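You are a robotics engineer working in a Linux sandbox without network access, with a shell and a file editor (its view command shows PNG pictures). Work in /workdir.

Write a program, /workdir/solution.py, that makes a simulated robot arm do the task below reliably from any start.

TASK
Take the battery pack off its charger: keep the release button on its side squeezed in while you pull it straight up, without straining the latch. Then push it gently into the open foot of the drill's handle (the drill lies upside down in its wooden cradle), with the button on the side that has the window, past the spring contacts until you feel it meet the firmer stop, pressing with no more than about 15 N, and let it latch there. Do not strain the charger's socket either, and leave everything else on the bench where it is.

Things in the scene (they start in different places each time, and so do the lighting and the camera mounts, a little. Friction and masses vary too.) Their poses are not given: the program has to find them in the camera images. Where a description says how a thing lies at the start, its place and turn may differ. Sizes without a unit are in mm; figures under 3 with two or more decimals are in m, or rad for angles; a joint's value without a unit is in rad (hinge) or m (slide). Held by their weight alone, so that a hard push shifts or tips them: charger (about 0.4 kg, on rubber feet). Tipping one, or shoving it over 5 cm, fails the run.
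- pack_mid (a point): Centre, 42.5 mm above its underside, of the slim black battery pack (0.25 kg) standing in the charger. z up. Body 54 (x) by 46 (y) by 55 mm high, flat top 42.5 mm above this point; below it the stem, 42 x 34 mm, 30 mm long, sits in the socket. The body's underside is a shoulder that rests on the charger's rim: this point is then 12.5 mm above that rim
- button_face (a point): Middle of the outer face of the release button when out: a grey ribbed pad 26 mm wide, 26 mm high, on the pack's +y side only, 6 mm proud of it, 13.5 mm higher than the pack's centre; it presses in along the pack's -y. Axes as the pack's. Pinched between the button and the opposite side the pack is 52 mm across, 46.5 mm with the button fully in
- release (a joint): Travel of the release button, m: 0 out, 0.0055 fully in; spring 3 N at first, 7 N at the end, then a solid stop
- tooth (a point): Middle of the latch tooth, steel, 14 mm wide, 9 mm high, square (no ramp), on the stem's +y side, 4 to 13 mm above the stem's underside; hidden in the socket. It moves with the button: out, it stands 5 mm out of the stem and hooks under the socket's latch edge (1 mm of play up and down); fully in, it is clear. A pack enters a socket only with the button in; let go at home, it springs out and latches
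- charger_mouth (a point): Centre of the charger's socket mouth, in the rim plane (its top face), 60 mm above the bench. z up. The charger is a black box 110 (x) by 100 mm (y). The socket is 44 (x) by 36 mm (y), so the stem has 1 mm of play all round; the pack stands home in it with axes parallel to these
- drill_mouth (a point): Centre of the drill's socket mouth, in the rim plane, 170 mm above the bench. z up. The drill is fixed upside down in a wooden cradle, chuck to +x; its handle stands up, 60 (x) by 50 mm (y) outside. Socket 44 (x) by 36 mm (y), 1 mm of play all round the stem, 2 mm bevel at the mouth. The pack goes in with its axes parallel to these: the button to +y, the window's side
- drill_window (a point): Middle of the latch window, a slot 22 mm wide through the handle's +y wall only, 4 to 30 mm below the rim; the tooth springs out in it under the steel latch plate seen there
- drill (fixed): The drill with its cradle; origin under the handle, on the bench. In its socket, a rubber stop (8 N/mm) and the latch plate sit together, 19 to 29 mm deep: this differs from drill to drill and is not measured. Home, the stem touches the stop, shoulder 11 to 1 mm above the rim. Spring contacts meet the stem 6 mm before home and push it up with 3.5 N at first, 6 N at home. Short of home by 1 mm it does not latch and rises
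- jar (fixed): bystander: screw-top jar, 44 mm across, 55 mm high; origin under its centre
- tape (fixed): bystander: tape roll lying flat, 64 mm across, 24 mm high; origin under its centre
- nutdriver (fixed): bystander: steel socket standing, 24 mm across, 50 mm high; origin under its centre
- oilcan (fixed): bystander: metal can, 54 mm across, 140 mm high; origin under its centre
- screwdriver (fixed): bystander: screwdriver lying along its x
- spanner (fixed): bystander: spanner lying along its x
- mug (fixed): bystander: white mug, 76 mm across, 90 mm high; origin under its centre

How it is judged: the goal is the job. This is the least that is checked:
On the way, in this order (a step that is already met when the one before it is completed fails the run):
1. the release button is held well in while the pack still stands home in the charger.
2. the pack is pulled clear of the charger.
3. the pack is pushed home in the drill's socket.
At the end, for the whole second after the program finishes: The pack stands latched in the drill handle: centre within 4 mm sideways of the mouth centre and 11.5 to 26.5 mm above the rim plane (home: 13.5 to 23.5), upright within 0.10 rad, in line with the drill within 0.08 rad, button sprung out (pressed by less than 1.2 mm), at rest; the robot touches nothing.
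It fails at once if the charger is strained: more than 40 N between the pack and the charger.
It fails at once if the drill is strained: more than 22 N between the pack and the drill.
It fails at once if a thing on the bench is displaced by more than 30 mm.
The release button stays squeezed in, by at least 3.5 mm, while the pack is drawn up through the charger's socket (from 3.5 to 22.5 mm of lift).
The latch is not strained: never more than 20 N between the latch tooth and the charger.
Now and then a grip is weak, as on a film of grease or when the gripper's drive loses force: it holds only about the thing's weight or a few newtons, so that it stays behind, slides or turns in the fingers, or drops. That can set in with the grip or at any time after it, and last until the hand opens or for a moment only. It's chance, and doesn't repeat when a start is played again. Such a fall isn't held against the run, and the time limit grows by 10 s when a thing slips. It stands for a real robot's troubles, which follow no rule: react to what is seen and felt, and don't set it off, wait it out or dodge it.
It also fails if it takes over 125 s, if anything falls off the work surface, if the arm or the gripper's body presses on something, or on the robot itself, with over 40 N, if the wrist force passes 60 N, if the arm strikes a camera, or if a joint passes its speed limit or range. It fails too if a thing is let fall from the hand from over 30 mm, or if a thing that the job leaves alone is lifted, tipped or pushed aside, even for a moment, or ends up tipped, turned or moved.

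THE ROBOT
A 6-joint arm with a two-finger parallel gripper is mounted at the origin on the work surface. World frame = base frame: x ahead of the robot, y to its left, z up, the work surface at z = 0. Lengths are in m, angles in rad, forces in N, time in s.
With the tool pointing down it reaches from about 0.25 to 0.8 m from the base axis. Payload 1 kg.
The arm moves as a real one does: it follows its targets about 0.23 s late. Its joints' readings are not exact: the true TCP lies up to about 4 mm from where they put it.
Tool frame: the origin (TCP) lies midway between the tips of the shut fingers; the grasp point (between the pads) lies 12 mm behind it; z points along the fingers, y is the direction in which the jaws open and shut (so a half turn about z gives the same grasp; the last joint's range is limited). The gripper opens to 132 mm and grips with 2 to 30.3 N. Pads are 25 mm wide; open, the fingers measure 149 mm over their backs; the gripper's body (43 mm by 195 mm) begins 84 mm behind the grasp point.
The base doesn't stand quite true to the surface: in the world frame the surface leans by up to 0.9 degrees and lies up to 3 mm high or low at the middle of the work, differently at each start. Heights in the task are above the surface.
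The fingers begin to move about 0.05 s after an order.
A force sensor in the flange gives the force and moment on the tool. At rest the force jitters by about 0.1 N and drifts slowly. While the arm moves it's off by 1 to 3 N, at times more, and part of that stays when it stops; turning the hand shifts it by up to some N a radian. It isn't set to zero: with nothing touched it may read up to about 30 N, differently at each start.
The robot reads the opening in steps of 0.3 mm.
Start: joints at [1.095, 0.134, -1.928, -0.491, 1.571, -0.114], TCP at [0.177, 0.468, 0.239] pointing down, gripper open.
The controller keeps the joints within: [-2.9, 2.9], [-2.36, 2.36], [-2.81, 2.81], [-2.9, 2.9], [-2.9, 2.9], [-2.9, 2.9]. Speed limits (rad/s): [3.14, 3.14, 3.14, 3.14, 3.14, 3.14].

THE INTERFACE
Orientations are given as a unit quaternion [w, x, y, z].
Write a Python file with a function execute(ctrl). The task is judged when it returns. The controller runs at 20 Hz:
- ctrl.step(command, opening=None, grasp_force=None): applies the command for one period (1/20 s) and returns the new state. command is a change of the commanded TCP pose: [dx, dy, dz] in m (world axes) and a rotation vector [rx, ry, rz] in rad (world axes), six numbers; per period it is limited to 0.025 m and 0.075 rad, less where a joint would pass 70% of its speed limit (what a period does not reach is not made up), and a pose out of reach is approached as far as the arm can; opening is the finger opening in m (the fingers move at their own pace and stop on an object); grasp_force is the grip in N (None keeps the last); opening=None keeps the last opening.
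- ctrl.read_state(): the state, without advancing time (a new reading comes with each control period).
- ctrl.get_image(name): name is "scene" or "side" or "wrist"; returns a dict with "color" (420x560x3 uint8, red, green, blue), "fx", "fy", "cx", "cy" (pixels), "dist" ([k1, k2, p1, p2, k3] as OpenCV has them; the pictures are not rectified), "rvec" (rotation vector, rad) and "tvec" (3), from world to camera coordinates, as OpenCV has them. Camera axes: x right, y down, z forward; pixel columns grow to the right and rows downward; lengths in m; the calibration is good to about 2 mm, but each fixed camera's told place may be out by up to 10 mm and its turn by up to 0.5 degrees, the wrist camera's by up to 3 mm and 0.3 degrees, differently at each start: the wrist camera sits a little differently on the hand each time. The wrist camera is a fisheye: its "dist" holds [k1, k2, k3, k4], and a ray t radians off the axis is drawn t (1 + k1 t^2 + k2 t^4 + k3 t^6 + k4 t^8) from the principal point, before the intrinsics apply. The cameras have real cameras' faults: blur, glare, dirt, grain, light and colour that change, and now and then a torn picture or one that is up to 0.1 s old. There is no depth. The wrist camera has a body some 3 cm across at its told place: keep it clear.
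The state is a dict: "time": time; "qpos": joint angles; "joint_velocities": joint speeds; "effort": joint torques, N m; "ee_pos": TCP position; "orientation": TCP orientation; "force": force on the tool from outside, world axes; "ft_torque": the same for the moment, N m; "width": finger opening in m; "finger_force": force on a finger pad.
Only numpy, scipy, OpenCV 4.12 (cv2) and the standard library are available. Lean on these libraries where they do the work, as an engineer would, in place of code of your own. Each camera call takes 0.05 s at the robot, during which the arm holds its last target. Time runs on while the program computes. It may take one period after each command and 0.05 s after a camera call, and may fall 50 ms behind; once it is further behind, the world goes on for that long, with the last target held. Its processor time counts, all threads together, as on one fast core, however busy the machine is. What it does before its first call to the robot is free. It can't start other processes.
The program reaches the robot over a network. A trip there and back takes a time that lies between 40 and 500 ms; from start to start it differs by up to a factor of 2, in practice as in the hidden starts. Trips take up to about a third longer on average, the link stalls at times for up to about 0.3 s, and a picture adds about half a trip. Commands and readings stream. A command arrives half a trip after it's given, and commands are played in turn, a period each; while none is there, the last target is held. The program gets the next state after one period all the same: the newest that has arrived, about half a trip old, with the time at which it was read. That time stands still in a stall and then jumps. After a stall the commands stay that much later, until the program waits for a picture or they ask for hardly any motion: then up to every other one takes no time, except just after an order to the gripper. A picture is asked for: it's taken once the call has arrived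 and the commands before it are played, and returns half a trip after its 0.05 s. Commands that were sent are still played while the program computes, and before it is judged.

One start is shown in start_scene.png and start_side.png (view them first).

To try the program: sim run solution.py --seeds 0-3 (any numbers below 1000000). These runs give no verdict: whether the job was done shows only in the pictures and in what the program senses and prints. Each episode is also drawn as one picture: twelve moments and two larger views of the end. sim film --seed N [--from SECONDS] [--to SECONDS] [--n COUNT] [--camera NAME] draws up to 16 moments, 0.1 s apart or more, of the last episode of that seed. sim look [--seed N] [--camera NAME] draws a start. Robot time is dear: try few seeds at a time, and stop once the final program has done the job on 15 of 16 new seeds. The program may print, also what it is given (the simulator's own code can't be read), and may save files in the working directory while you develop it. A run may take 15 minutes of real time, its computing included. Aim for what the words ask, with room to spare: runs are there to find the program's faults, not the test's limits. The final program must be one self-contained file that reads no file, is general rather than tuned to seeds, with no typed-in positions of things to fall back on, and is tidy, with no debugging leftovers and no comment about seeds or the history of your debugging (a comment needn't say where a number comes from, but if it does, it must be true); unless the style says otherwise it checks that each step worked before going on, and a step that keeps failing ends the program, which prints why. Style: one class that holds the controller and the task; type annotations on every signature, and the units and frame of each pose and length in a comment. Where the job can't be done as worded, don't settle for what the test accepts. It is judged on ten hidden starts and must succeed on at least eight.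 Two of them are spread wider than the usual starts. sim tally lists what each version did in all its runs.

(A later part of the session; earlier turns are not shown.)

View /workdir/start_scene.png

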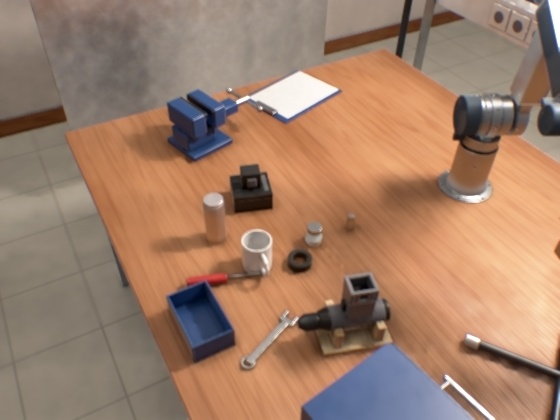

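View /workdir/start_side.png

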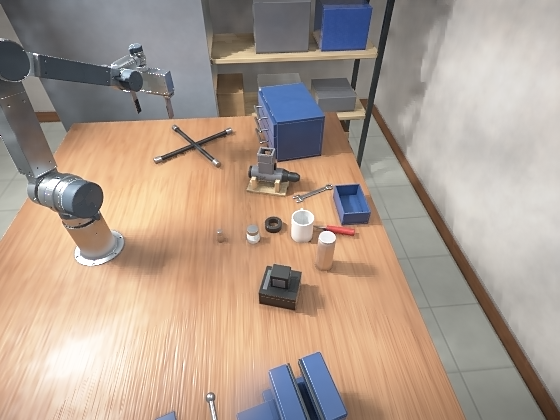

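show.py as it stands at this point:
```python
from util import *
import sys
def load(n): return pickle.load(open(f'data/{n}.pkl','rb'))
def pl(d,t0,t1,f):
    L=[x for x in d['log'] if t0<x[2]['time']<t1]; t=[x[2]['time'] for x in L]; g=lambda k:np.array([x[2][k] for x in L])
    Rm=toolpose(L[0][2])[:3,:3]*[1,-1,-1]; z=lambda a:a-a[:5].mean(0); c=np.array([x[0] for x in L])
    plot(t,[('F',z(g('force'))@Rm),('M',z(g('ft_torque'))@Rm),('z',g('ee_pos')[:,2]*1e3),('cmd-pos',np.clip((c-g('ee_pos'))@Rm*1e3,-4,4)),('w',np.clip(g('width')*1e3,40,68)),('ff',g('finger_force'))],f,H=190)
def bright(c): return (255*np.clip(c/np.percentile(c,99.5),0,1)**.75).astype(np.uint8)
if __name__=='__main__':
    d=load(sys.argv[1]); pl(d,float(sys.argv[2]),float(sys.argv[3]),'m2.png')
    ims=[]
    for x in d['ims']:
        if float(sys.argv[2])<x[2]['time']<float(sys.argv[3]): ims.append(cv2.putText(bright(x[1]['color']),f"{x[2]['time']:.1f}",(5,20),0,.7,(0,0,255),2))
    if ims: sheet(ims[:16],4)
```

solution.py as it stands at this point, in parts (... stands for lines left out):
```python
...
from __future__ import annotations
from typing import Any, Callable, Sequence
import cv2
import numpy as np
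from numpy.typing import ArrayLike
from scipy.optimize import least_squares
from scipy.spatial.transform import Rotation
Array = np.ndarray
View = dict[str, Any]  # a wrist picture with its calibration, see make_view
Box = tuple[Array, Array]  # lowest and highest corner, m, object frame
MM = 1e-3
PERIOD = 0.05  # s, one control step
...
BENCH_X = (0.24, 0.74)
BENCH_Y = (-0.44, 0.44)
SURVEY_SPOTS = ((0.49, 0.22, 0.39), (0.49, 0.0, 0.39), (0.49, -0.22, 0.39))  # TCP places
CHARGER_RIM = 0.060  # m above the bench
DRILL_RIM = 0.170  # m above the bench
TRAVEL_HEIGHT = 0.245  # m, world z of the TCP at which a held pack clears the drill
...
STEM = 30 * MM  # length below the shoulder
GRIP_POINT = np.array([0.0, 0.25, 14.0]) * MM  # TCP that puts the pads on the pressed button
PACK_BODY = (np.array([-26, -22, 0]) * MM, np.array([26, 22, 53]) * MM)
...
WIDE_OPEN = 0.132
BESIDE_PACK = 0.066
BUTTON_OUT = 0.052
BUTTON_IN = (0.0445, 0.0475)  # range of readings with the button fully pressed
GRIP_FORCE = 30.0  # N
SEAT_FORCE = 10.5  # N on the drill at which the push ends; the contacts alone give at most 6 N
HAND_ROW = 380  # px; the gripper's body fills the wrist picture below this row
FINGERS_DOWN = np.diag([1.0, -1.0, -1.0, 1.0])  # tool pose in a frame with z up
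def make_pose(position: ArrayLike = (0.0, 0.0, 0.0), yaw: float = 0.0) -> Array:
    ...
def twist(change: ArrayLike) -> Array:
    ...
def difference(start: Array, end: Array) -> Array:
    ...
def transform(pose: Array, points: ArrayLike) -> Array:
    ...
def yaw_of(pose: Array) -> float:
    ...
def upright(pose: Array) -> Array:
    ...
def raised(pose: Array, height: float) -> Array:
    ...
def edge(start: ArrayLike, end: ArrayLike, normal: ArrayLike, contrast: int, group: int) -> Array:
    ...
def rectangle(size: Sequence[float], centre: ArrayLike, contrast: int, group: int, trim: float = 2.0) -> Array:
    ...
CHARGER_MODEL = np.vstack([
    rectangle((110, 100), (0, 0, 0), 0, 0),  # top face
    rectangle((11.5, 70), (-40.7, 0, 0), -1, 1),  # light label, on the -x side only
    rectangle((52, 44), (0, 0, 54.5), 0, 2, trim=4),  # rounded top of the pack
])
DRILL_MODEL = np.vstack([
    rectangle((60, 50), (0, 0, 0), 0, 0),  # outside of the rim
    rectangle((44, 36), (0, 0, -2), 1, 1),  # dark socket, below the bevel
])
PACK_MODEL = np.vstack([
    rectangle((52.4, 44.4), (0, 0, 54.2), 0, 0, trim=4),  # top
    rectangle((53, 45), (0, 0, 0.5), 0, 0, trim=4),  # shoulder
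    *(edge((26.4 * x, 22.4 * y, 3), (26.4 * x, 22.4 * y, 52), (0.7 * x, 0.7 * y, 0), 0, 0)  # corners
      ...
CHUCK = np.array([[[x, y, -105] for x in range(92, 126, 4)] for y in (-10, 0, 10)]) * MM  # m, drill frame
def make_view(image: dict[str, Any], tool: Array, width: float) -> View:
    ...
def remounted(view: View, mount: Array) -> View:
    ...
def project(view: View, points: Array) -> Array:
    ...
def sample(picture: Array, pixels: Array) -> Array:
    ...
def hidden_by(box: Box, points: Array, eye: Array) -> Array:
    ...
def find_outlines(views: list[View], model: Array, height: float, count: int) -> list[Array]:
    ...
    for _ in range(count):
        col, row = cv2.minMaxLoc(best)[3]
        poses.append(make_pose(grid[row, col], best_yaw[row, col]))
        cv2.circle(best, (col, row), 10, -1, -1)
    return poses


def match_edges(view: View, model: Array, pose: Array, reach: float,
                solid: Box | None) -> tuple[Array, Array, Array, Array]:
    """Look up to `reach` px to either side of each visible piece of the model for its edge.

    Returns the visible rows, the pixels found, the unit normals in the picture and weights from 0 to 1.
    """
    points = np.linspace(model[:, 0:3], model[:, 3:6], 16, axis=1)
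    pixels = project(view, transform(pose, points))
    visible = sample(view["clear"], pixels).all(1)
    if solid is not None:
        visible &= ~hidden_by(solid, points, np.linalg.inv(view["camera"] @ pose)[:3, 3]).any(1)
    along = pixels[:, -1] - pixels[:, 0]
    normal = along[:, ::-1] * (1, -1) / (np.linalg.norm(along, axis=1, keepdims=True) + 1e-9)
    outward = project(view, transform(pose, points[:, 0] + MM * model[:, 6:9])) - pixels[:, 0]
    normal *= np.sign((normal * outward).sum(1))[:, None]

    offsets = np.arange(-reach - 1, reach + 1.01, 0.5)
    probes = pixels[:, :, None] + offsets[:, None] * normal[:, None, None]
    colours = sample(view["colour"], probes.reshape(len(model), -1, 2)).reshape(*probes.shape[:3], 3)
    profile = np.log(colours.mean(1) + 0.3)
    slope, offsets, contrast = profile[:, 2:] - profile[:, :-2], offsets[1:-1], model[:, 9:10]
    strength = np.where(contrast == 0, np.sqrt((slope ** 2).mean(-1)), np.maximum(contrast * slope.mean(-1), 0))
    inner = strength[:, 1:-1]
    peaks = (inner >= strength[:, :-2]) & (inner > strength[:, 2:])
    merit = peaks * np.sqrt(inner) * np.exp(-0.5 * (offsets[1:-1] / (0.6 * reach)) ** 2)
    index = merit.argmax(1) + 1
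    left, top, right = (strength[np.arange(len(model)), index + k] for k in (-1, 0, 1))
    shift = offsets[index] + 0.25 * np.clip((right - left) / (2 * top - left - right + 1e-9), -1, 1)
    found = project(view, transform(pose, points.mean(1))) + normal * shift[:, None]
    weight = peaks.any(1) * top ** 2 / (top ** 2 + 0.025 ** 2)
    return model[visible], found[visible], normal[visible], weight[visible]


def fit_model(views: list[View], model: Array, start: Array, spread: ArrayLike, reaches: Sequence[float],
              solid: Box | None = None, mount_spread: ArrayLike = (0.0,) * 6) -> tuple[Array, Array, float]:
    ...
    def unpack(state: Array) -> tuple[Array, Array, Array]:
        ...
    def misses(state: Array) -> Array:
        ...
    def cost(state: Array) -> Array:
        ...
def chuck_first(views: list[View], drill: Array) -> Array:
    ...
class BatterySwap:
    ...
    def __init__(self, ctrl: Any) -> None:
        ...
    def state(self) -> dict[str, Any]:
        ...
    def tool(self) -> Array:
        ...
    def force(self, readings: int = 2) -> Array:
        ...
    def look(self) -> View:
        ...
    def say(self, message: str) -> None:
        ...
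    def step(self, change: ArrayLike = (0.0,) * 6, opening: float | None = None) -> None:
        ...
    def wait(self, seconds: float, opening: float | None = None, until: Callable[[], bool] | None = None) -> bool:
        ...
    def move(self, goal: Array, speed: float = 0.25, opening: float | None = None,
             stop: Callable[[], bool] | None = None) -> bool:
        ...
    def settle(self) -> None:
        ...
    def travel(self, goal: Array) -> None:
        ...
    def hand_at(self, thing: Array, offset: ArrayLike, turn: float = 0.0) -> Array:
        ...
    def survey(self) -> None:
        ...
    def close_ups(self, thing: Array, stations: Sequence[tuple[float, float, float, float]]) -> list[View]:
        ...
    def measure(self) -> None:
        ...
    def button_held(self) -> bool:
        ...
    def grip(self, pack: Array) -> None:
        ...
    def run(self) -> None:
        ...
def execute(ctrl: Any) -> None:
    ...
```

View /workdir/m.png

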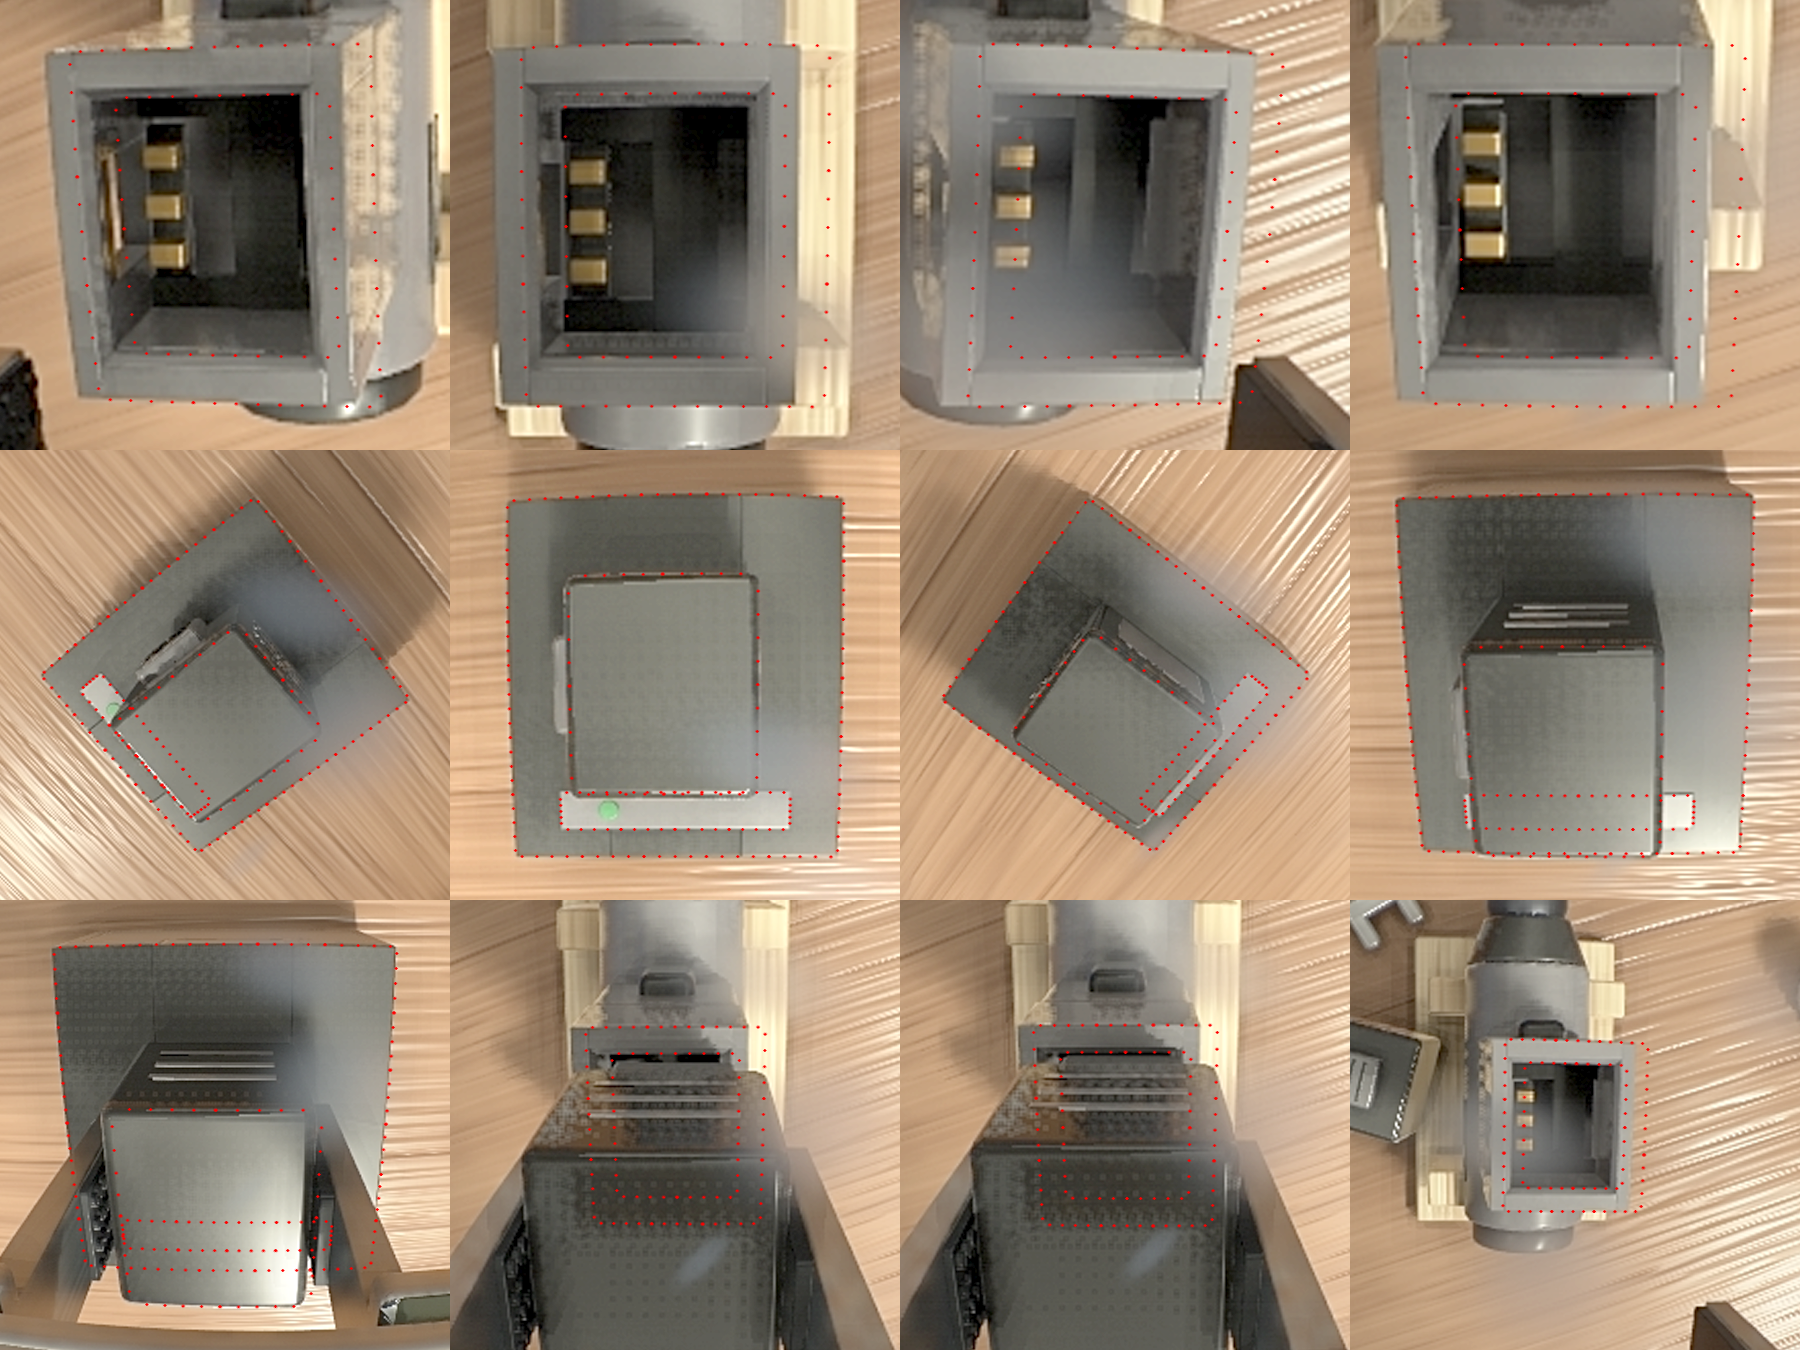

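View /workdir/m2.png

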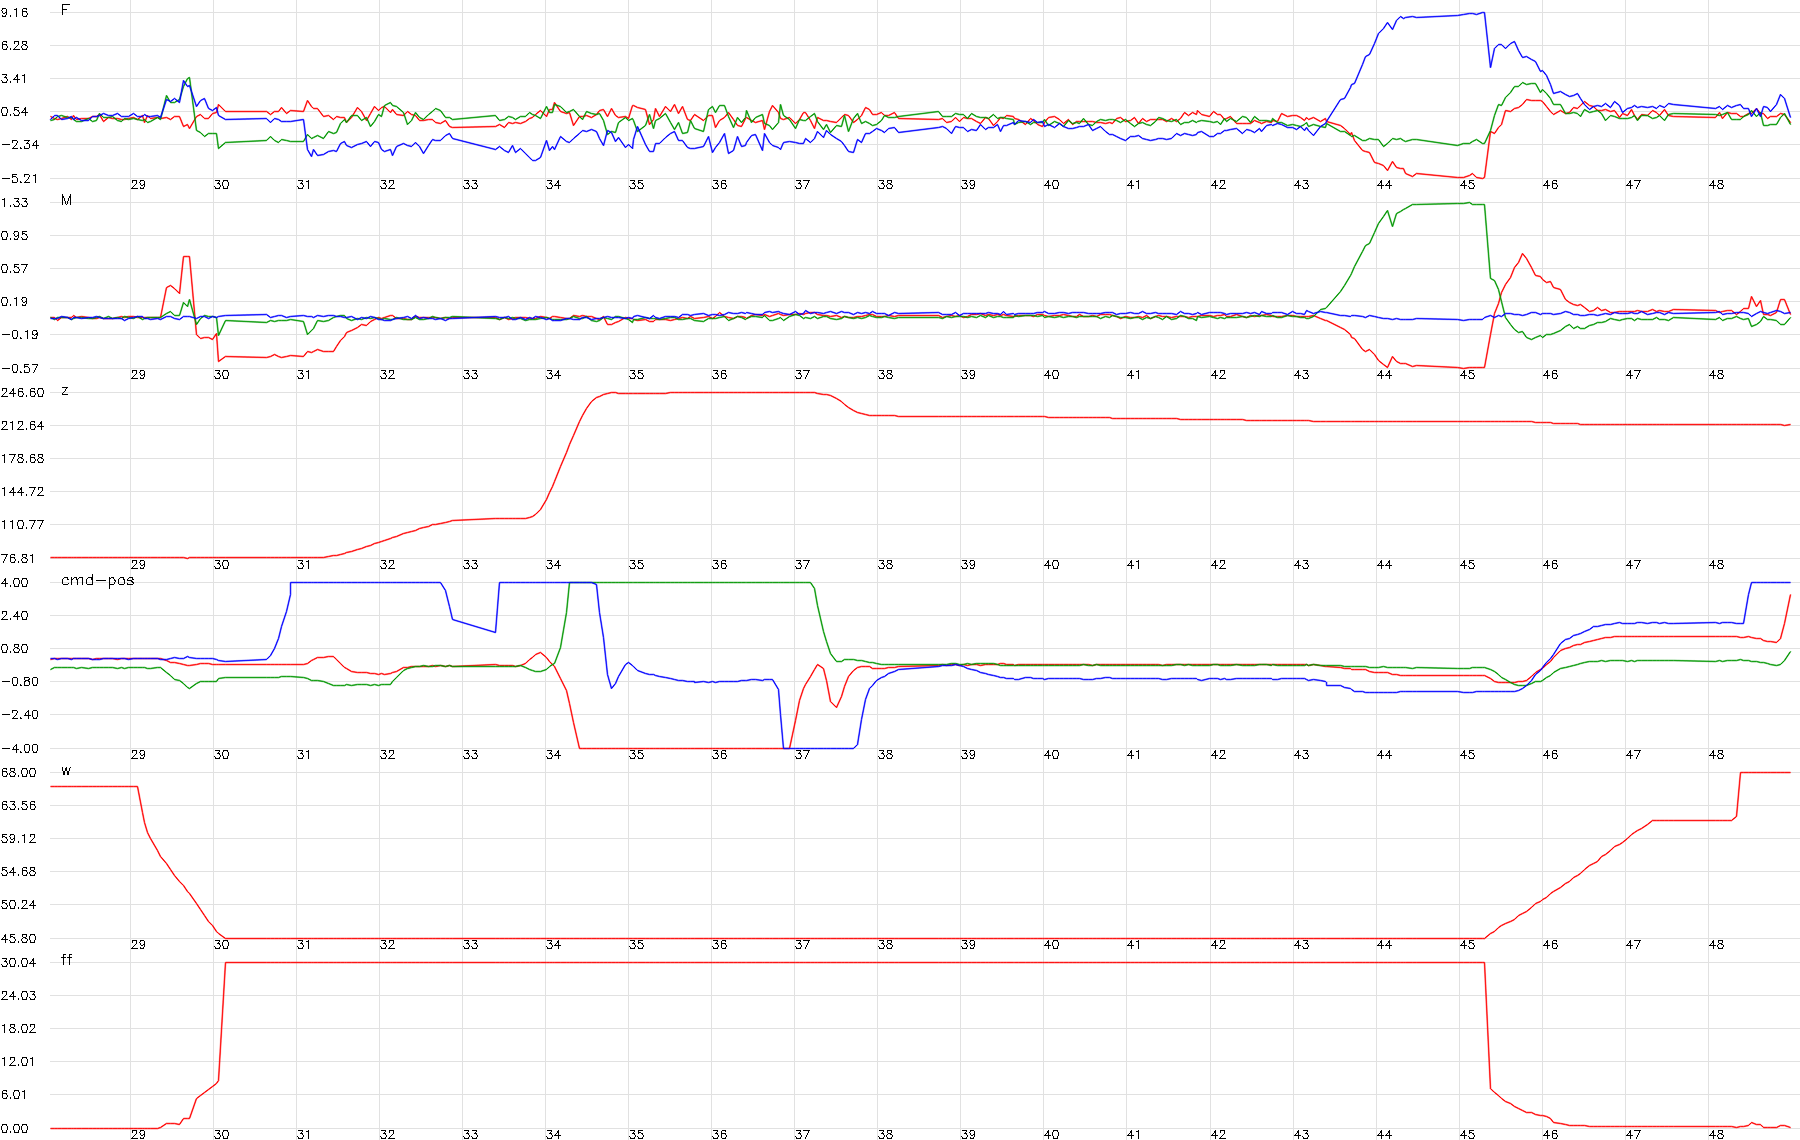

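```bash
cd /workdir; cat > t8.py <<'E'
from show import *
from solution import *
import solution,glob,itertools,time
M2=np.vstack([DRILL_MODEL,rectangle((48,40),(0,0,0),0,2)])
for f in sorted(glob.glob('data/r*')):
    d=load(f[5:-4]); V=[remounted(make_view(x[1],toolpose(x[2]),x[2]['width']),d['mount']) for x in d['ims'][:11]]
    sp=(5*MM,5*MM,5*MM,.01,.01,.1); D=upright(d['drill'])
    s=''
    for M in (DRILL_MODEL,M2):
        t=time.process_time()
        F=[fit_model(V[3:7],M,D@make_pose((x*MM,y*MM,z*MM)),sp,(5,3,2)) for x in(-3.5,0,3.5) for y in (-3.5,0,3.5) for z in (-3,3)]
        F.sort(key=lambda a:-a[2]); b=F[0]; far=[a[2] for a in F if np.linalg.norm((a[0]-b[0])[:2,3])>1.2*MM]
        s+=f" | {np.round((np.linalg.inv(D)@b[0])[:3,3]*1e3,1)} {b[2]:.2f} next {max(far,default=0):.2f} n={18-len(far)} t={time.process_time()-t:.2f}"
    print(f[5:-4],s)
E
python3 t8.py
python3 -c "
from show import *
sheet([bright(x[1]['color'])[120:400,140:400] for n in ('r18506_17359','r18506_17358') for x in load(n)['ims'][11:]],6)"
```

View /workdir/m.png

```text
r18266_10670  | [0. 0. 0.] 0.77 next 0.57 n=3 t=0.42 | [-0.   0.  -0.1] 0.76 next 0.58 n=3 t=0.52
r18266_10672  | [0. 0. 0.] 0.68 next 0.56 n=3 t=0.42 | [ 0.  -0.  -0.1] 0.69 next 0.56 n=2 t=0.54
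r18266_10673  | [ 0. -0.  0.] 0.80 next 0.60 n=5 t=0.43 | [ 0. -0.  0.] 0.72 next 0.58 n=3 t=0.52
r18267_10676  | [ 0. -0.  0.] 0.79 next 0.55 n=2 t=0.44 | [-0.1  0.  -0.2] 0.78 next 0.57 n=3 t=0.54
r18506_17358  | [ 0. -0.  0.] 0.77 next 0.65 n=2 t=0.45 | [-0.  -0.  -0.2] 0.73 next 0.62 n=2 t=0.53
r18506_17359  | [-0.4 -0.1  0.6] 0.77 next 0.61 n=3 t=0.46 | [-0.3 -0.1  0.4] 0.72 next 0.60 n=3 t=0.54
r18556_20556  | [-0.  0. -0.] 0.80 next 0.59 n=3 t=0.47 | [ 0.   0.  -0.1] 0.76 next 0.60 n=2 t=0.52
r18556_20557  | [-0.   4.6 -0.1] 0.79 next 0.59 n=3 t=0.45 | [ 0.   4.6 -0.1] 0.75 next 0.58 n=2 t=0.52
r18556_20560  | [-0.  0. -0.] 0.82 next 0.62 n=2 t=0.45 | [ 0.   0.  -0.1] 0.80 next 0.62 n=3 t=0.53
r18556_20563  | [-0. -0. -0.] 0.81 next 0.61 n=3 t=0.44 | [-0.1 -0.  -0.1] 0.81 next 0.62 n=3 t=0.53
r18590_23861  | [-0. -0. -0.] 0.76 next 0.55 n=4 t=0.47 | [ 0.1  0.  -0.1] 0.72 next 0.56 n=3 t=0.53
r18596_24544  | [0. 0. 0.] 0.68 next 0.54 n=2 t=0.43 | [ 0. -0. -0.] 0.69 next 0.51 n=2 t=0.48
r18598_24635  | [-0.  0.  0.] 0.75 next 0.57 n=4 t=0.46 | [-0.  -0.  -0.1] 0.72 next 0.56 n=3 t=0.51
r18598_24638  | [-0.  0. -0.] 0.72 next 0.57 n=3 t=0.46 | [ 0.  -0.1 -0.1] 0.71 next 0.56 n=2 t=0.51
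```

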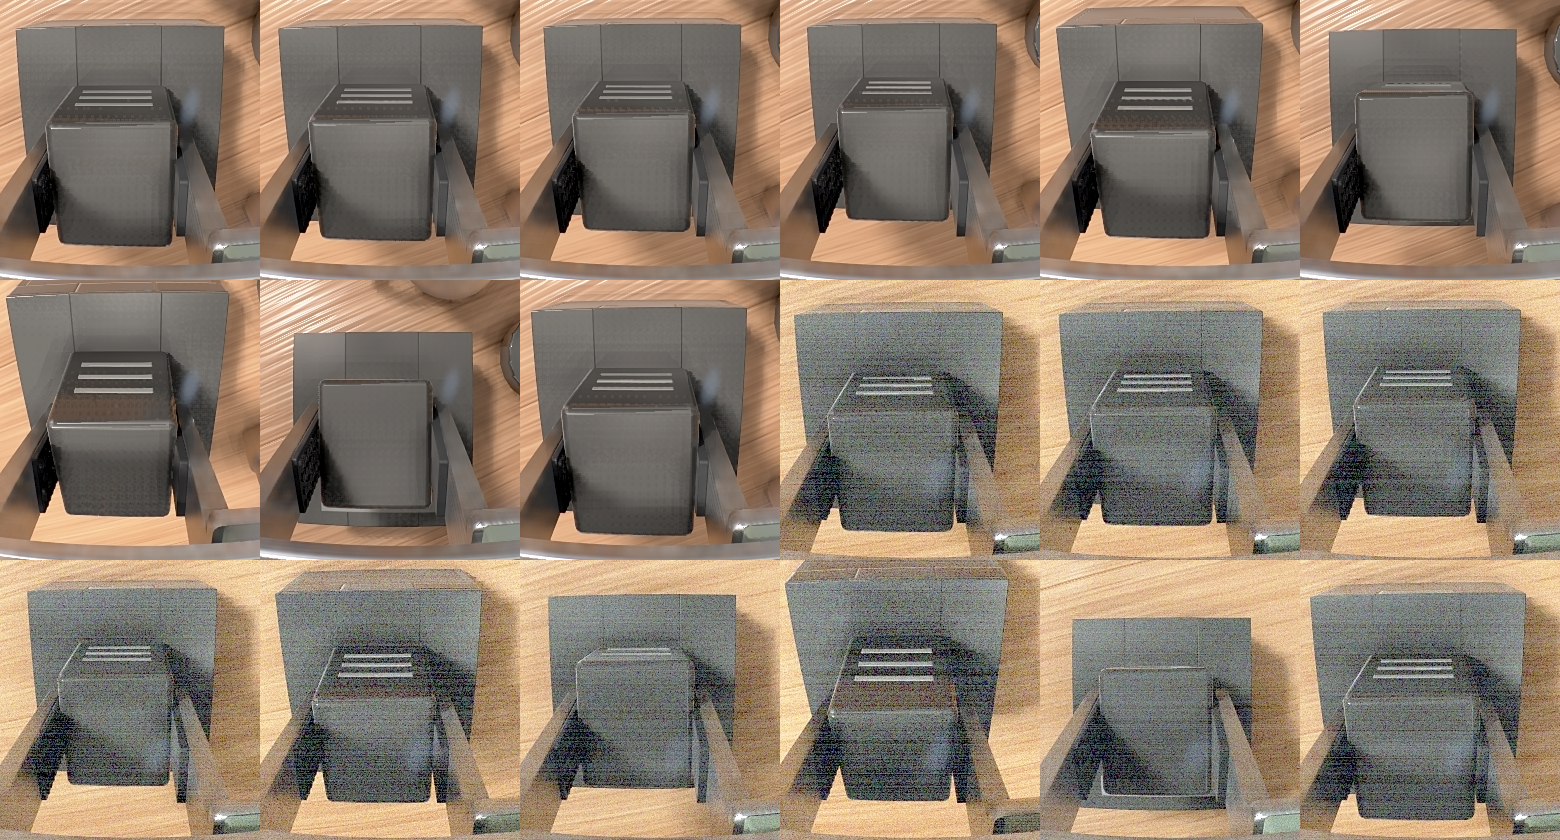

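```bash
cd /workdir; python3 - <<'E'
s=open('solution.py').read()
s=s.replace('''def match_edges(''','''def pose_grid(base: Array, axes: Sequence[ArrayLike], pivot: ArrayLike = (0.0, 0.0, 0.0)) -> Array:
    """The base pose under every combination of six lists of shifts (m) and turns (rad) about `pivot`.

    All are in the object's frame, the pivot in m.
    """
    changes = np.stack(np.meshgrid(*axes), -1).reshape(-1, 6)
    steps = np.tile(np.eye(4), (len(changes), 1, 1))
    steps[:, :3, :3] = Rotation.from_rotvec(changes[:, 3:]).as_matrix()
    steps[:, :3, 3] = changes[:, :3] + pivot - steps[:, :3, :3] @ pivot
    return base @ steps


def score_poses(views: list[View], model: Array, poses: Array, solid: Box | None = None) -> Array:
    """For each of many poses, the amount of edge that the views show where the model has its edges."""
    points = np.linspace(model[:, 0:3], model[:, 3:6], 4, axis=1)
    points = np.concatenate([points, points[:, :1] + MM * model[:, None, 6:9]], axis=1)
    scores = np.zeros(len(poses))
    for view in views:
        picture = np.log(cv2.GaussianBlur(view["colour"], (0, 0), 1.0) + 0.3)
        visible = np.ones((len(poses), len(model)), bool)
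        if solid is not None:
            eyes = np.linalg.inv(view["camera"] @ poses)[:, None, :3, 3]
            visible = ~hidden_by(solid, points[:, 1:3].mean(1), eyes)
        used = visible.any(0)
        world = points[used].reshape(-1, 3) @ poses[:, :3, :3].transpose(0, 2, 1) + poses[:, None, :3, 3]
        pixels = project(view, world).astype(np.float32).reshape(len(poses), -1, 5, 2)
        normal = picture_normal(pixels[:, :, 0], pixels[:, :, 3], pixels[:, :, 4])
        slope = sum(sample(picture, pixels[:, :, k] + normal) - sample(picture, pixels[:, :, k] - normal)
                    for k in range(4)) / 4
        strength = edge_strength(slope, model[used, 9])
        clear = sample(view["clear"], pixels[:, :, 0]) & sample(view["clear"], pixels[:, :, 3])
        scores += (visible[:, used] * clear * strength / (strength + K[0])).sum(1)
    return scores
K=[0.05]

def picture_normal(start: Array, end: Array, outside: Array) -> Array:
    """Unit normals of the lines from `start` to `end` that point towards `outside` (all px)."""
    along = end - start
    normal = np.stack([along[..., 1], -along[..., 0]], -1) / (np.linalg.norm(along, axis=-1, keepdims=True) + 1e-9)
    return normal * np.sign((normal * (outside - start)).sum(-1, keepdims=True))


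def edge_strength(slope: Array, contrast: Array) -> Array:
    """Strength of an edge from its outward change in each colour and the contrast that the model expects."""
    return np.where(contrast == 0, np.sqrt((slope ** 2).mean(-1)), np.maximum(contrast * slope.mean(-1), 0))


def match_edges(''')
s=s.replace('''    along = pixels[:, -1] - pixels[:, 0]
    normal = along[:, ::-1] * (1, -1) / (np.linalg.norm(along, axis=1, keepdims=True) + 1e-9)
    outward = project(view, transform(pose, points[:, 0] + MM * model[:, 6:9])) - pixels[:, 0]
    normal *= np.sign((normal * outward).sum(1))[:, None]
''','''    outside = project(view, transform(pose, points[:, 0] + MM * model[:, 6:9]))
    normal = picture_normal(pixels[:, 0], pixels[:, -1], outside)
''').replace('''    slope, offsets, contrast = profile[:, 2:] - profile[:, :-2], offsets[1:-1], model[:, 9:10]
    strength = np.where(contrast == 0, np.sqrt((slope ** 2).mean(-1)), np.maximum(contrast * slope.mean(-1), 0))
''','''    strength, offsets = edge_strength(profile[:, 2:] - profile[:, :-2], model[:, 9:10]), offsets[1:-1]
''')
open('solution.py','w').write(s)
E
cat > t9.py <<'E'
from show import *
from solution import *
import solution,glob,itertools,time,sys
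def span(a,b,st): return np.arange(a,b+st/2,st)
def model(sz=(53.2,45.2),zt=54.,h=1.7,zs=(16,26,36),xs=27.3):
  return np.vstack([
    rectangle(sz, (0, 0, zt), 0, 0, trim=4),
    rectangle((53, 45), (0, 0, 0.5), 0, 0, trim=4),
    *(edge((26.6 * x, 22.6 * y, 3), (26.6 * x, 22.6 * y, 52), (0.7 * x, 0.7 * y, 0), 0, 0) for x in (-1, 1) for y in (-1, 1)),
    *(edge((xs * x, -14, z + h * side), (xs * x, 14, z + h * side), (0, 0, side), -1, 1) for x in (-1, 1) for z in zs for side in (-1, 1)),
    *(edge((xs * x, 15*side, z -.5), (xs * x, 15*side, z + .5), (0, side,0), -1, 2) for x in (-1, 1) for z in zs for side in (-1, 1)),
  ])
cases=[]
for f in sorted(glob.glob('data/r18[25]*')):
    d=load(f[5:-4]); mk=lambda x:remounted(make_view(x[1],toolpose(x[2]),x[2]['width']),d['mount'])
    if '18506' in f:
        for x in d['ims'][11:]:
            v=mk(x); T=np.linalg.inv(v['tool']@FINGERS_DOWN@make_pose(-GRIP_POINT))@d['charger']; cases.append((v,T,True))
    else:
        for x in d['ims'][12:14]: cases.append((mk(x),np.eye(4),False))
if __name__=='__main__':
  M=model()
  for k in (.03,.08):
    K[0]=k; print(k)
    for v,T,sl in cases:
        nom=v['tool']@FINGERS_DOWN@make_pose(-GRIP_POINT); t=time.process_time()
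        G=pose_grid(nom,(span(-5,5,1)*MM,0,span(-24,8,2)*MM,0,span(-.36,.36,.03),0),np.array([0,0,.04]))
        S=score_poses([v],M,G,PACK_BODY); best=[]
        for i in np.argsort(-S)[:6]:
            g=pose_grid(G[i],(span(-.6,.6,.3)*MM,0,span(-1.5,1.5,.75)*MM,0,span(-.02,.02,.01),0),np.array([0,0,.04])); s=score_poses([v],M,g,PACK_BODY); best.append((s.max(),g[s.argmax()]))
        s,p=max(best,key=lambda a:a[0]); t=time.process_time()-t
        g=pose_grid(nom,(span(-1.2,1.2,.4)*MM,0,span(-1.5,1.5,.75)*MM,0,span(-.02,.02,.01),0),np.array([0,0,.04])); s0=score_poses([v],M,g,PACK_BODY).max()
        E=np.linalg.inv(nom@T)@p
        print(sl,np.round(T[2,3]*1e3),'tip err',np.round((transform(E,[0,0,-.03])+[0,0,.03])[[0,2]]*1e3,1),'pitch',np.round(E[0,2],3),f'best {s:.1f} nom {s0:.1f} ratio {s0/s:.2f} t {t:.2f}')
E
python3 t9.py
```

```text
0.03
False 0.0 tip err [ 0.4 -1.5] pitch 0.0 best 20.2 nom 20.2 ratio 1.00 t 0.19
False 0.0 tip err [ 0.7 -0.8] pitch 0.0 best 18.1 nom 17.9 ratio 0.99 t 0.14
False 0.0 tip err [-18.1 -21.1] pitch 0.247 best 16.3 nom 15.7 ratio 0.96 t 0.14
False 0.0 tip err [-18.1 -21.1] pitch 0.247 best 16.4 nom 14.8 ratio 0.90 t 0.14
False 0.0 tip err [0.1 0.5] pitch -0.01 best 21.8 nom 21.7 ratio 1.00 t 0.14
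False 0.0 tip err [0.1 0.5] pitch -0.01 best 21.0 nom 20.9 ratio 0.99 t 0.14
False 0.0 tip err [ 0.3 -0.5] pitch 0.0 best 17.6 nom 17.7 ratio 1.00 t 0.14
False 0.0 tip err [1.4 0.5] pitch -0.01 best 17.4 nom 17.3 ratio 0.99 t 0.15
True -0.0 tip err [ 0.3 -1.1] pitch -0.014 best 20.8 nom 20.7 ratio 1.00 t 0.15
True -4.0 tip err [-0.6 -1. ] pitch -0.0 best 22.6 nom 21.3 ratio 0.94 t 0.15
True -10.0 tip err [-0.2 -0.2] pitch -0.001 best 22.1 nom 16.7 ratio 0.76 t 0.14
True -18.0 tip err [-0.7 -0.3] pitch 0.01 best 23.8 nom 14.4 ratio 0.61 t 0.14
True -8.0 tip err [ 0.  -0.3] pitch 0.01 best 22.5 nom 16.3 ratio 0.72 t 0.14
True -12.0 tip err [0.1 0.3] pitch -0.002 best 18.4 nom 12.2 ratio 0.66 t 0.14
True -4.0 tip err [ 1.1 -0.5] pitch -0.008 best 22.7 nom 12.8 ratio 0.56 t 0.14
True -13.0 tip err [-1.7 -3. ] pitch 0.016 best 17.3 nom 8.8 ratio 0.51 t 0.14
True 6.0 tip err [ 0.5 -1.8] pitch -0.01 best 20.7 nom 18.9 ratio 0.92 t 0.14
True -0.0 tip err [-0.   0.2] pitch 0.007 best 21.9 nom 21.8 ratio 1.00 t 0.14
True -4.0 tip err [-0.3 -0.5] pitch 0.01 best 21.8 nom 20.6 ratio 0.95 t 0.14
True -10.0 tip err [-1.  -0.3] pitch 0.018 best 22.8 nom 15.4 ratio 0.67 t 0.14
True -18.0 tip err [0.  0.4] pitch 0.01 best 23.1 nom 13.0 ratio 0.56 t 0.14
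True -8.0 tip err [ 0.2 -0.3] pitch 0.01 best 22.8 nom 16.0 ratio 0.70 t 0.14
True -12.0 tip err [-9.1  0.5] pitch 0.117 best 18.7 nom 8.5 ratio 0.45 t 0.14
True -4.0 tip err [-0.1  0.1] pitch 0.021 best 22.9 nom 14.0 ratio 0.61 t 0.15
True -13.0 tip err [ 0.  -5.5] pitch -0.013 best 18.6 nom 8.4 ratio 0.45 t 0.15
True 6.0 tip err [ 0.2 -0.6] pitch 0.01 best 21.9 nom 19.7 ratio 0.90 t 0.15
False 0.0 tip err [-0.3 -3.2] pitch -0.02 best 20.5 nom 20.1 ratio 0.98 t 0.14
False 0.0 tip err [-0.  -2.5] pitch -0.02 best 19.7 nom 19.2 ratio 0.97 t 0.14
False 0.0 tip err [ 2.  -8.6] pitch -0.07 best 20.4 nom 18.8 ratio 0.92 t 0.14
False 0.0 tip err [  2.1 -10.2] pitch -0.08 best 17.9 nom 15.6 ratio 0.87 t 0.14
False 0.0 tip err [-0.7  0. ] pitch 0.01 best 19.9 nom 19.9 ratio 1.00 t 0.14
False 0.0 tip err [-0.  -1.2] pitch -0.01 best 20.6 nom 20.6 ratio 1.00 t 0.14
False 0.0 tip err [-1.1 -0.5] pitch 0.02 best 19.5 nom 19.3 ratio 0.99 t 0.14
False 0.0 tip err [-1.4 -2. ] pitch 0.02 best 16.5 nom 16.2 ratio 0.98 t 0.14
False 0.0 tip err [ 1.7 -0.5] pitch -0.03 best 19.9 nom 19.9 ratio 1.00 t 0.15
False 0.0 tip err [1.8 0. ] pitch -0.03 best 19.7 nom 19.7 ratio 1.00 t 0.17
False 0.0 tip err [-1.1  0.8] pitch 0.02 best 18.6 nom 18.5 ratio 1.00 t 0.15
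False 0.0 tip err [-18.7 -23.3] pitch 0.247 best 16.3 nom 16.2 ratio 0.99 t 0.15
False 0.0 tip err [-0.3 -2. ] pitch -0.01 best 22.0 nom 22.0 ratio 1.00 t 0.15
False 0.0 tip err [ 0.4 -2. ] pitch -0.02 best 21.3 nom 21.3 ratio 1.00 t 0.15
False 0.0 tip err [-1.7 -0.7] pitch 0.01 best 20.3 nom 20.4 ratio 1.01 t 0.14
False 0.0 tip err [ 0.4 -1.2] pitch -0.02 best 19.2 nom 19.1 ratio 0.99 t 0.15
0.08
False 0.0 tip err [ 0.4 -1.5] pitch 0.0 best 14.8 nom 14.8 ratio 1.00 t 0.15
False 0.0 tip err [ 0.7 -0.8] pitch 0.0 best 11.9 nom 11.8 ratio 0.99 t 0.15
False 0.0 tip err [-18.3 -21.1] pitch 0.247 best 11.8 nom 10.5 ratio 0.89 t 0.15
False 0.0 tip err [-22.5 -22.5] pitch 0.286 best 11.3 nom 9.9 ratio 0.87 t 0.15
False 0.0 tip err [0.1 0.5] pitch -0.01 best 17.4 nom 17.4 ratio 1.00 t 0.15
False 0.0 tip err [0.1 0.5] pitch -0.01 best 16.4 nom 16.3 ratio 1.00 t 0.15
False 0.0 tip err [-19.    1.4] pitch 0.276 best 12.4 nom 12.1 ratio 0.97 t 0.14
False 0.0 tip err [ 1.  -0.5] pitch -0.01 best 11.9 nom 11.8 ratio 1.00 t 0.14
True -0.0 tip err [ 0.3 -1.1] pitch -0.014 best 16.9 nom 16.8 ratio 1.00 t 0.16
True -4.0 tip err [-0.6 -1. ] pitch -0.0 best 18.3 nom 16.6 ratio 0.91 t 0.15
True -10.0 tip err [ 0.2 -1. ] pitch -0.011 best 17.6 nom 12.8 ratio 0.73 t 0.14
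True -18.0 tip err [-0.7 -0.3] pitch 0.01 best 18.4 nom 10.5 ratio 0.57 t 0.14
True -8.0 tip err [ 0.4 -0.7] pitch -0.0 best 19.0 nom 12.0 ratio 0.63 t 0.15
True -12.0 tip err [-12.6  -4.4] pitch 0.137 best 13.3 nom 8.2 ratio 0.62 t 0.15
True -4.0 tip err [ 1.1 -0.5] pitch -0.008 best 19.3 nom 9.3 ratio 0.48 t 0.15
True -13.0 tip err [-2.1 13.5] pitch 0.016 best 12.4 nom 5.3 ratio 0.43 t 0.15
True 6.0 tip err [ 0.5 -1.8] pitch -0.01 best 17.2 nom 14.8 ratio 0.86 t 0.14
True -0.0 tip err [-0.   0.2] pitch 0.007 best 17.1 nom 17.1 ratio 1.00 t 0.15
True -4.0 tip err [-0.6 -1.3] pitch 0.01 best 16.9 nom 15.5 ratio 0.91 t 0.14
True -10.0 tip err [-0.3 -0.3] pitch 0.008 best 17.1 nom 11.4 ratio 0.67 t 0.15
True -18.0 tip err [-0.3 -1.1] pitch 0.01 best 17.5 nom 8.9 ratio 0.51 t 0.15
True -8.0 tip err [-0.2 -0.3] pitch 0.02 best 18.7 nom 11.7 ratio 0.62 t 0.15
True -12.0 tip err [-11.9  -4.6] pitch 0.117 best 14.0 nom 5.5 ratio 0.39 t 0.15
True -4.0 tip err [-0.1  0.1] pitch 0.021 best 19.2 nom 10.4 ratio 0.54 t 0.14
True -13.0 tip err [ 0.  -5.5] pitch -0.013 best 13.8 nom 5.5 ratio 0.40 t 0.14
True 6.0 tip err [ 0.2 -0.6] pitch 0.01 best 17.3 nom 14.9 ratio 0.86 t 0.15
False 0.0 tip err [-0.6 -1.5] pitch -0.01 best 16.1 nom 16.0 ratio 1.00 t 0.14
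False 0.0 tip err [-0.  -2.5] pitch -0.02 best 15.2 nom 15.0 ratio 0.99 t 0.14
False 0.0 tip err [  1.8 -11. ] pitch -0.08 best 15.1 nom 13.6 ratio 0.90 t 0.14
False 0.0 tip err [-20.1   0.6] pitch 0.276 best 13.2 nom 11.3 ratio 0.86 t 0.14
False 0.0 tip err [-0.7  0. ] pitch 0.01 best 14.5 nom 14.5 ratio 1.00 t 0.15
False 0.0 tip err [-0.  -1.2] pitch -0.01 best 15.7 nom 15.6 ratio 1.00 t 0.15
False 0.0 tip err [-1.1 -0.5] pitch 0.02 best 13.9 nom 14.0 ratio 1.00 t 0.15
False 0.0 tip err [-1.8 -3.2] pitch 0.02 best 11.2 nom 10.6 ratio 0.94 t 0.15
False 0.0 tip err [ 0.8 -1.5] pitch -0.02 best 15.6 nom 15.6 ratio 1.00 t 0.14
False 0.0 tip err [ 1.7 -0.5] pitch -0.03 best 15.0 nom 15.1 ratio 1.00 t 0.15
False 0.0 tip err [-1.1  0.8] pitch 0.02 best 14.3 nom 14.2 ratio 1.00 t 0.14
False 0.0 tip err [-18.7 -23.3] pitch 0.247 best 11.3 nom 11.2 ratio 1.00 t 0.14
False 0.0 tip err [-0.  -1.2] pitch -0.01 best 17.4 nom 17.4 ratio 1.00 t 0.15
False 0.0 tip err [-0.  -1.2] pitch -0.01 best 16.5 nom 16.5 ratio 1.00 t 0.15
False 0.0 tip err [-1.  -0.8] pitch 0.0 best 15.4 nom 15.5 ratio 1.01 t 0.14
False 0.0 tip err [ 0.4 -1.2] pitch -0.02 best 13.2 nom 13.1 ratio 0.99 t 0.14
```

```bash
cd /workdir; cat > t10.py <<'E'
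from t9 import *
def run(M,k,name):
    K[0]=k; R0=[];R1=[];bad=[]
    for v,T,sl in cases:
        nom=v['tool']@FINGERS_DOWN@make_pose(-GRIP_POINT); pv=np.array([0,0,.04])
        G=pose_grid(nom,(span(-5,5,1)*MM,0,span(-24,8,2)*MM,0,span(-.36,.36,.03),0),pv)
        S=score_poses([v],M,G,PACK_BODY); best=[]
        for i in np.argsort(-S)[:8]:
            g=pose_grid(G[i],(span(-.6,.6,.3)*MM,0,span(-1.5,1.5,.75)*MM,0,span(-.02,.02,.01),0),pv); s=score_poses([v],M,g,PACK_BODY); best.append((s.max(),g[s.argmax()]))
        s,p=max(best,key=lambda a:a[0])
        g=pose_grid(nom,(span(-1.2,1.2,.4)*MM,0,span(-3,1.5,.75)*MM,0,span(-.02,.02,.01),0),pv); s0=score_poses([v],M,g,PACK_BODY).max()
        E=np.linalg.inv(nom@T)@p; e=np.round((transform(E,[0,0,-.03])+[0,0,.03])[[0,2]]*1e3,1)
        if abs(T[2,3])>.002: R1.append(round(s0/s,2))
        else: R0.append(round(s0/s,2))
        if abs(e[0])>2.5 or abs(e[1])>3.5: bad.append((sl,e.tolist()))
    print(name,'still',np.sort(R0)[:4],'slip',np.array(R1),'bad',bad)
M=model(); top=M[M[:,2]>.053]; tx=top[top[:,6]!=0]; ends=M[M[:,10]==2]
run(M,.03,'base'); run(np.vstack([M,tx]),.03,'tx2'); run(np.vstack([M,top]),.03,'top2'); run(np.vstack([M,top,tx,ends]),.03,'top2tx3ends2'); run(np.vstack([M,top,tx,ends]),.02,'k.02')
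M=model(sz=(53.6,45.8),zt=53.6); top=M[M[:,2]>.053]; tx=top[top[:,6]!=0];run(np.vstack([M,top,tx,ends]),.03,'sil')
M=model(sz=(52.4,44.4),zt=54.4); top=M[M[:,2]>.053]; tx=top[top[:,6]!=0];run(np.vstack([M,top,tx,ends]),.03,'small')
E
python3 t10.py
cat > t11.py <<'E'
from show import *
import glob
A=[];B=[]
for f in sorted(glob.glob('data/r18[25]*')):
    d=load(f[5:-4]); m={k.split()[0]:t for t,k in d['msg']}
    if 'pushed' not in m: continue
    L=[x[2] for x in d['log'] if m['above']<x[2]['time']<m['pushed']]; Rm=toolpose(L[0])[:3,:3]*[1,-1,-1]
    F=np.array([s['force'] for s in L])@Rm; M=np.array([s['ft_torque'] for s in L])@Rm
    i=np.argmax(cv2.blur(F[:,2:],(1,5))[:,0]-F[:8,2].mean()>2.5)
    f=F[-3:].mean(0)-F[i-14:i-5].mean(0); mm=M[-3:].mean(0)-M[i-14:i-5].mean(0)
    O=[x[2] for x in d['log'] if m['pushed']<x[2]['time']<m['released']]
    print(f.round(1),mm.round(2),'xy for L=.24',np.round([(-mm[1]-.24*f[0])/f[2]*1e3,(mm[0]-.24*f[1])/f[2]*1e3]),[round(max(s['width'] for s in O if s['finger_force']>k)*1e3,1) for k in (2.5,1.5)])
    if '20557' not in str(d['msg']) and f[2]>10.5: A+=[[-f[0],-f[2],0],[f[1],0,f[2]]];B+=[mm[1],mm[0]]
print(np.linalg.lstsq(np.array(A),np.array(B),rcond=None)[0])
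E
python3 t11.py
```

```text
base still [0.89 0.9  0.92 0.96] slip [0.98 0.76 0.63 0.72 0.68 0.6  0.5  0.92 0.99 0.67 0.59 0.71 0.45 0.61
 0.46 0.9 ] bad [(False, [-18.1, -21.1]), (False, [-18.1, -21.1]), (True, [-9.1, 0.5]), (True, [0.0, -5.5]), (False, [2.0, -8.6]), (False, [2.1, -10.2]), (False, [-18.7, -23.3])]
tx2 still [0.82 0.87 0.94 0.94] slip [0.96 0.72 0.58 0.68 0.62 0.59 0.48 0.85 0.98 0.62 0.54 0.66 0.42 0.58
 0.47 0.86] bad [(False, [-18.3, -21.8]), (False, [-18.1, -21.1]), (False, [-19.0, 1.4]), (True, [-17.6, -27.4]), (True, [-9.1, 0.5]), (True, [0.0, -5.5]), (False, [-14.5, 2.7]), (False, [-12.8, 4.6]), (False, [-20.4, 0.0]), (False, [-18.7, -23.3])]
top2 still [0.84 0.87 0.93 0.94] slip [0.96 0.72 0.58 0.66 0.62 0.57 0.48 0.85 0.98 0.62 0.54 0.66 0.42 0.58
 0.47 0.86] bad [(False, [-21.4, -23.1]), (False, [-18.3, -21.8]), (False, [-18.1, -21.1]), (False, [-19.0, 1.4]), (True, [-17.6, -27.4]), (True, [-9.1, 0.5]), (True, [0.0, -5.5]), (False, [-14.5, 2.7]), (False, [2.7, -0.4]), (False, [-20.4, 0.0]), (False, [-3.9, -16.7]), (False, [-18.7, -23.3])]
top2tx3ends2 still [0.72 0.8  0.87 0.89] slip [0.95 0.69 0.56 0.68 0.54 0.57 0.47 0.82 0.98 0.6  0.51 0.67 0.38 0.57
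 0.43 0.84] bad [(False, [-21.4, -23.1]), (False, [-18.3, -21.8]), (False, [-22.5, -22.5]), (False, [-20.8, 1.6]), (False, [-19.0, 1.4]), (False, [-18.7, 2.1]), (True, [-13.7, 2.8]), (True, [-12.6, -4.4]), (True, [-19.0, -26.3]), (True, [-9.1, 1.6]), (True, [0.0, -5.5]), (False, [-14.5, 2.7]), (False, [-19.9, -0.2]), (False, [-20.4, 0.0]), (False, [-19.9, 0.1]), (False, [-20.3, -0.1]), (False, [-21.3, 2.5]), (False, [-13.7, 5.6]), (False, [-16.8, 8.0]), (False, [-19.4, 0.5]), (False, [-21.0, 0.9])]
k.02 still [0.73 0.81 0.88 0.9 ] slip [0.97 0.71 0.6  0.71 0.57 0.6  0.52 0.82 0.98 0.61 0.54 0.72 0.42 0.61
 0.45 0.87] bad [(False, [-17.7, -23.3]), (False, [-21.4, -23.1]), (False, [-18.3, -21.8]), (False, [-22.5, -22.5]), (False, [-20.8, 1.6]), (False, [-19.0, 1.4]), (False, [-18.7, 2.1]), (True, [-13.7, 2.8]), (True, [-2.1, 13.5]), (True, [-17.6, -27.4]), (True, [-9.1, 0.5]), (True, [0.0, -5.5]), (False, [-14.5, 2.7]), (False, [-12.8, 4.6]), (False, [-20.4, 0.0]), (False, [-19.3, 1.9]), (False, [-20.3, -0.1]), (False, [-18.9, 0.2]), (False, [-13.8, 4.8]), (False, [-16.8, 8.0]), (False, [-13.6, 3.3])]
sil still [0.71 0.79 0.84 0.86] slip [0.97 0.68 0.58 0.65 0.55 0.59 0.44 0.81 0.98 0.6  0.51 0.67 0.37 0.61
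 0.42 0.87] bad [(False, [-21.4, -23.1]), (False, [-18.1, -22.7]), (False, [-22.5, -22.5]), (False, [-20.8, 1.6]), (False, [-20.4, 3.8]), (False, [-19.0, 1.4]), (False, [-19.0, 1.4]), (True, [-12.6, -4.4]), (True, [-38.9, 7.0]), (True, [-19.0, -26.3]), (True, [-9.1, 1.6]), (True, [-0.0, -6.0]), (True, [-18.5, 0.8]), (False, [-13.8, 2.6]), (False, [-22.3, -18.0]), (False, [-19.9, -0.2]), (False, [-20.4, 0.0]), (False, [-20.1, -0.6]), (False, [-20.3, -0.1]), (False, [-18.9, 10.8]), (False, [-20.1, 4.1]), (False, [-16.7, 7.1]), (False, [-19.4, 0.5]), (False, [-19.4, 0.5]), (False, [-20.6, 0.1])]
small still [0.71 0.83 0.87 0.9 ] slip [0.95 0.7  0.56 0.72 0.53 0.58 0.49 0.87 0.98 0.6  0.51 0.69 0.39 0.57
 0.46 0.83] bad [(False, [-19.3, 1.0]), (False, [-21.4, -21.5]), (False, [-18.5, -20.3]), (False, [-18.5, -20.3]), (False, [-21.0, 2.5]), (False, [-20.5, 3.8]), (False, [-19.2, 2.2]), (False, [-19.0, 2.9]), (True, [-13.5, 3.5]), (True, [-38.5, 7.7]), (True, [-17.6, -27.4]), (True, [-8.9, 1.7]), (False, [-20.5, 1.5]), (False, [-20.4, 1.5]), (False, [-20.3, 0.3]), (False, [-17.7, 4.1]), (False, [-13.5, 5.5]), (False, [-19.1, -23.2]), (False, [-19.4, 2.0]), (False, [-20.5, 1.6]), (False, [-20.3, 2.3])]
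[-1.4  0.  11.2] [-0.12  0.41  0.01] xy for L=.24 [ -6. -12.] [51.2, 51.8]
[-4.   0.8 11.4] [0.07 0.9  0.02] xy for L=.24 [  6. -11.] [51.8, 52.0]
[-1.7 -4.1 13.4] [-0.72  0.63  0.01] xy for L=.24 [-16.  19.] [51.8, 53.1]
[-3.5  0.2 11.8] [ 0.06  0.83 -0.  ] xy for L=.24 [1. 0.] [50.7, 51.2]
[-3.9 -0.2 11.2] [-0.06  0.74 -0.01] xy for L=.24 [19. -0.] [51.5, 51.5]
[-4.3 -2.7  9.7] [-0.91  1.05 -0.08] xy for L=.24 [ -1. -27.] [49.9, 51.8]
[-1.3 -0.7 11.3] [-0.06  0.24 -0.03] xy for L=.24 [ 6. 10.] [51.8, 52.3]
[-4.3 -3.7 11.6] [-0.89  1.08  0.03] xy for L=.24 [-4.  0.] [51.8, 52.3]
[-0.3 -0.9 11.6] [ 0.06  0.06 -0.01] xy for L=.24 [ 1. 24.] [51.2, 52.0]
[-4.7  0.8 12.5] [0.26 0.99 0.03] xy for L=.24 [11.  6.] [52.0, 52.0]
[-2.8  1.7 12.4] [0.38 0.72 0.01] xy for L=.24 [-3. -2.] [51.5, 51.8]
[-2.5 -2.7  9.7] [-0.72  0.55 -0.  ] xy for L=.24 [ 5. -7.] [51.2, 52.3]
[ 0.20196869 -0.00821214  0.00201198]
```

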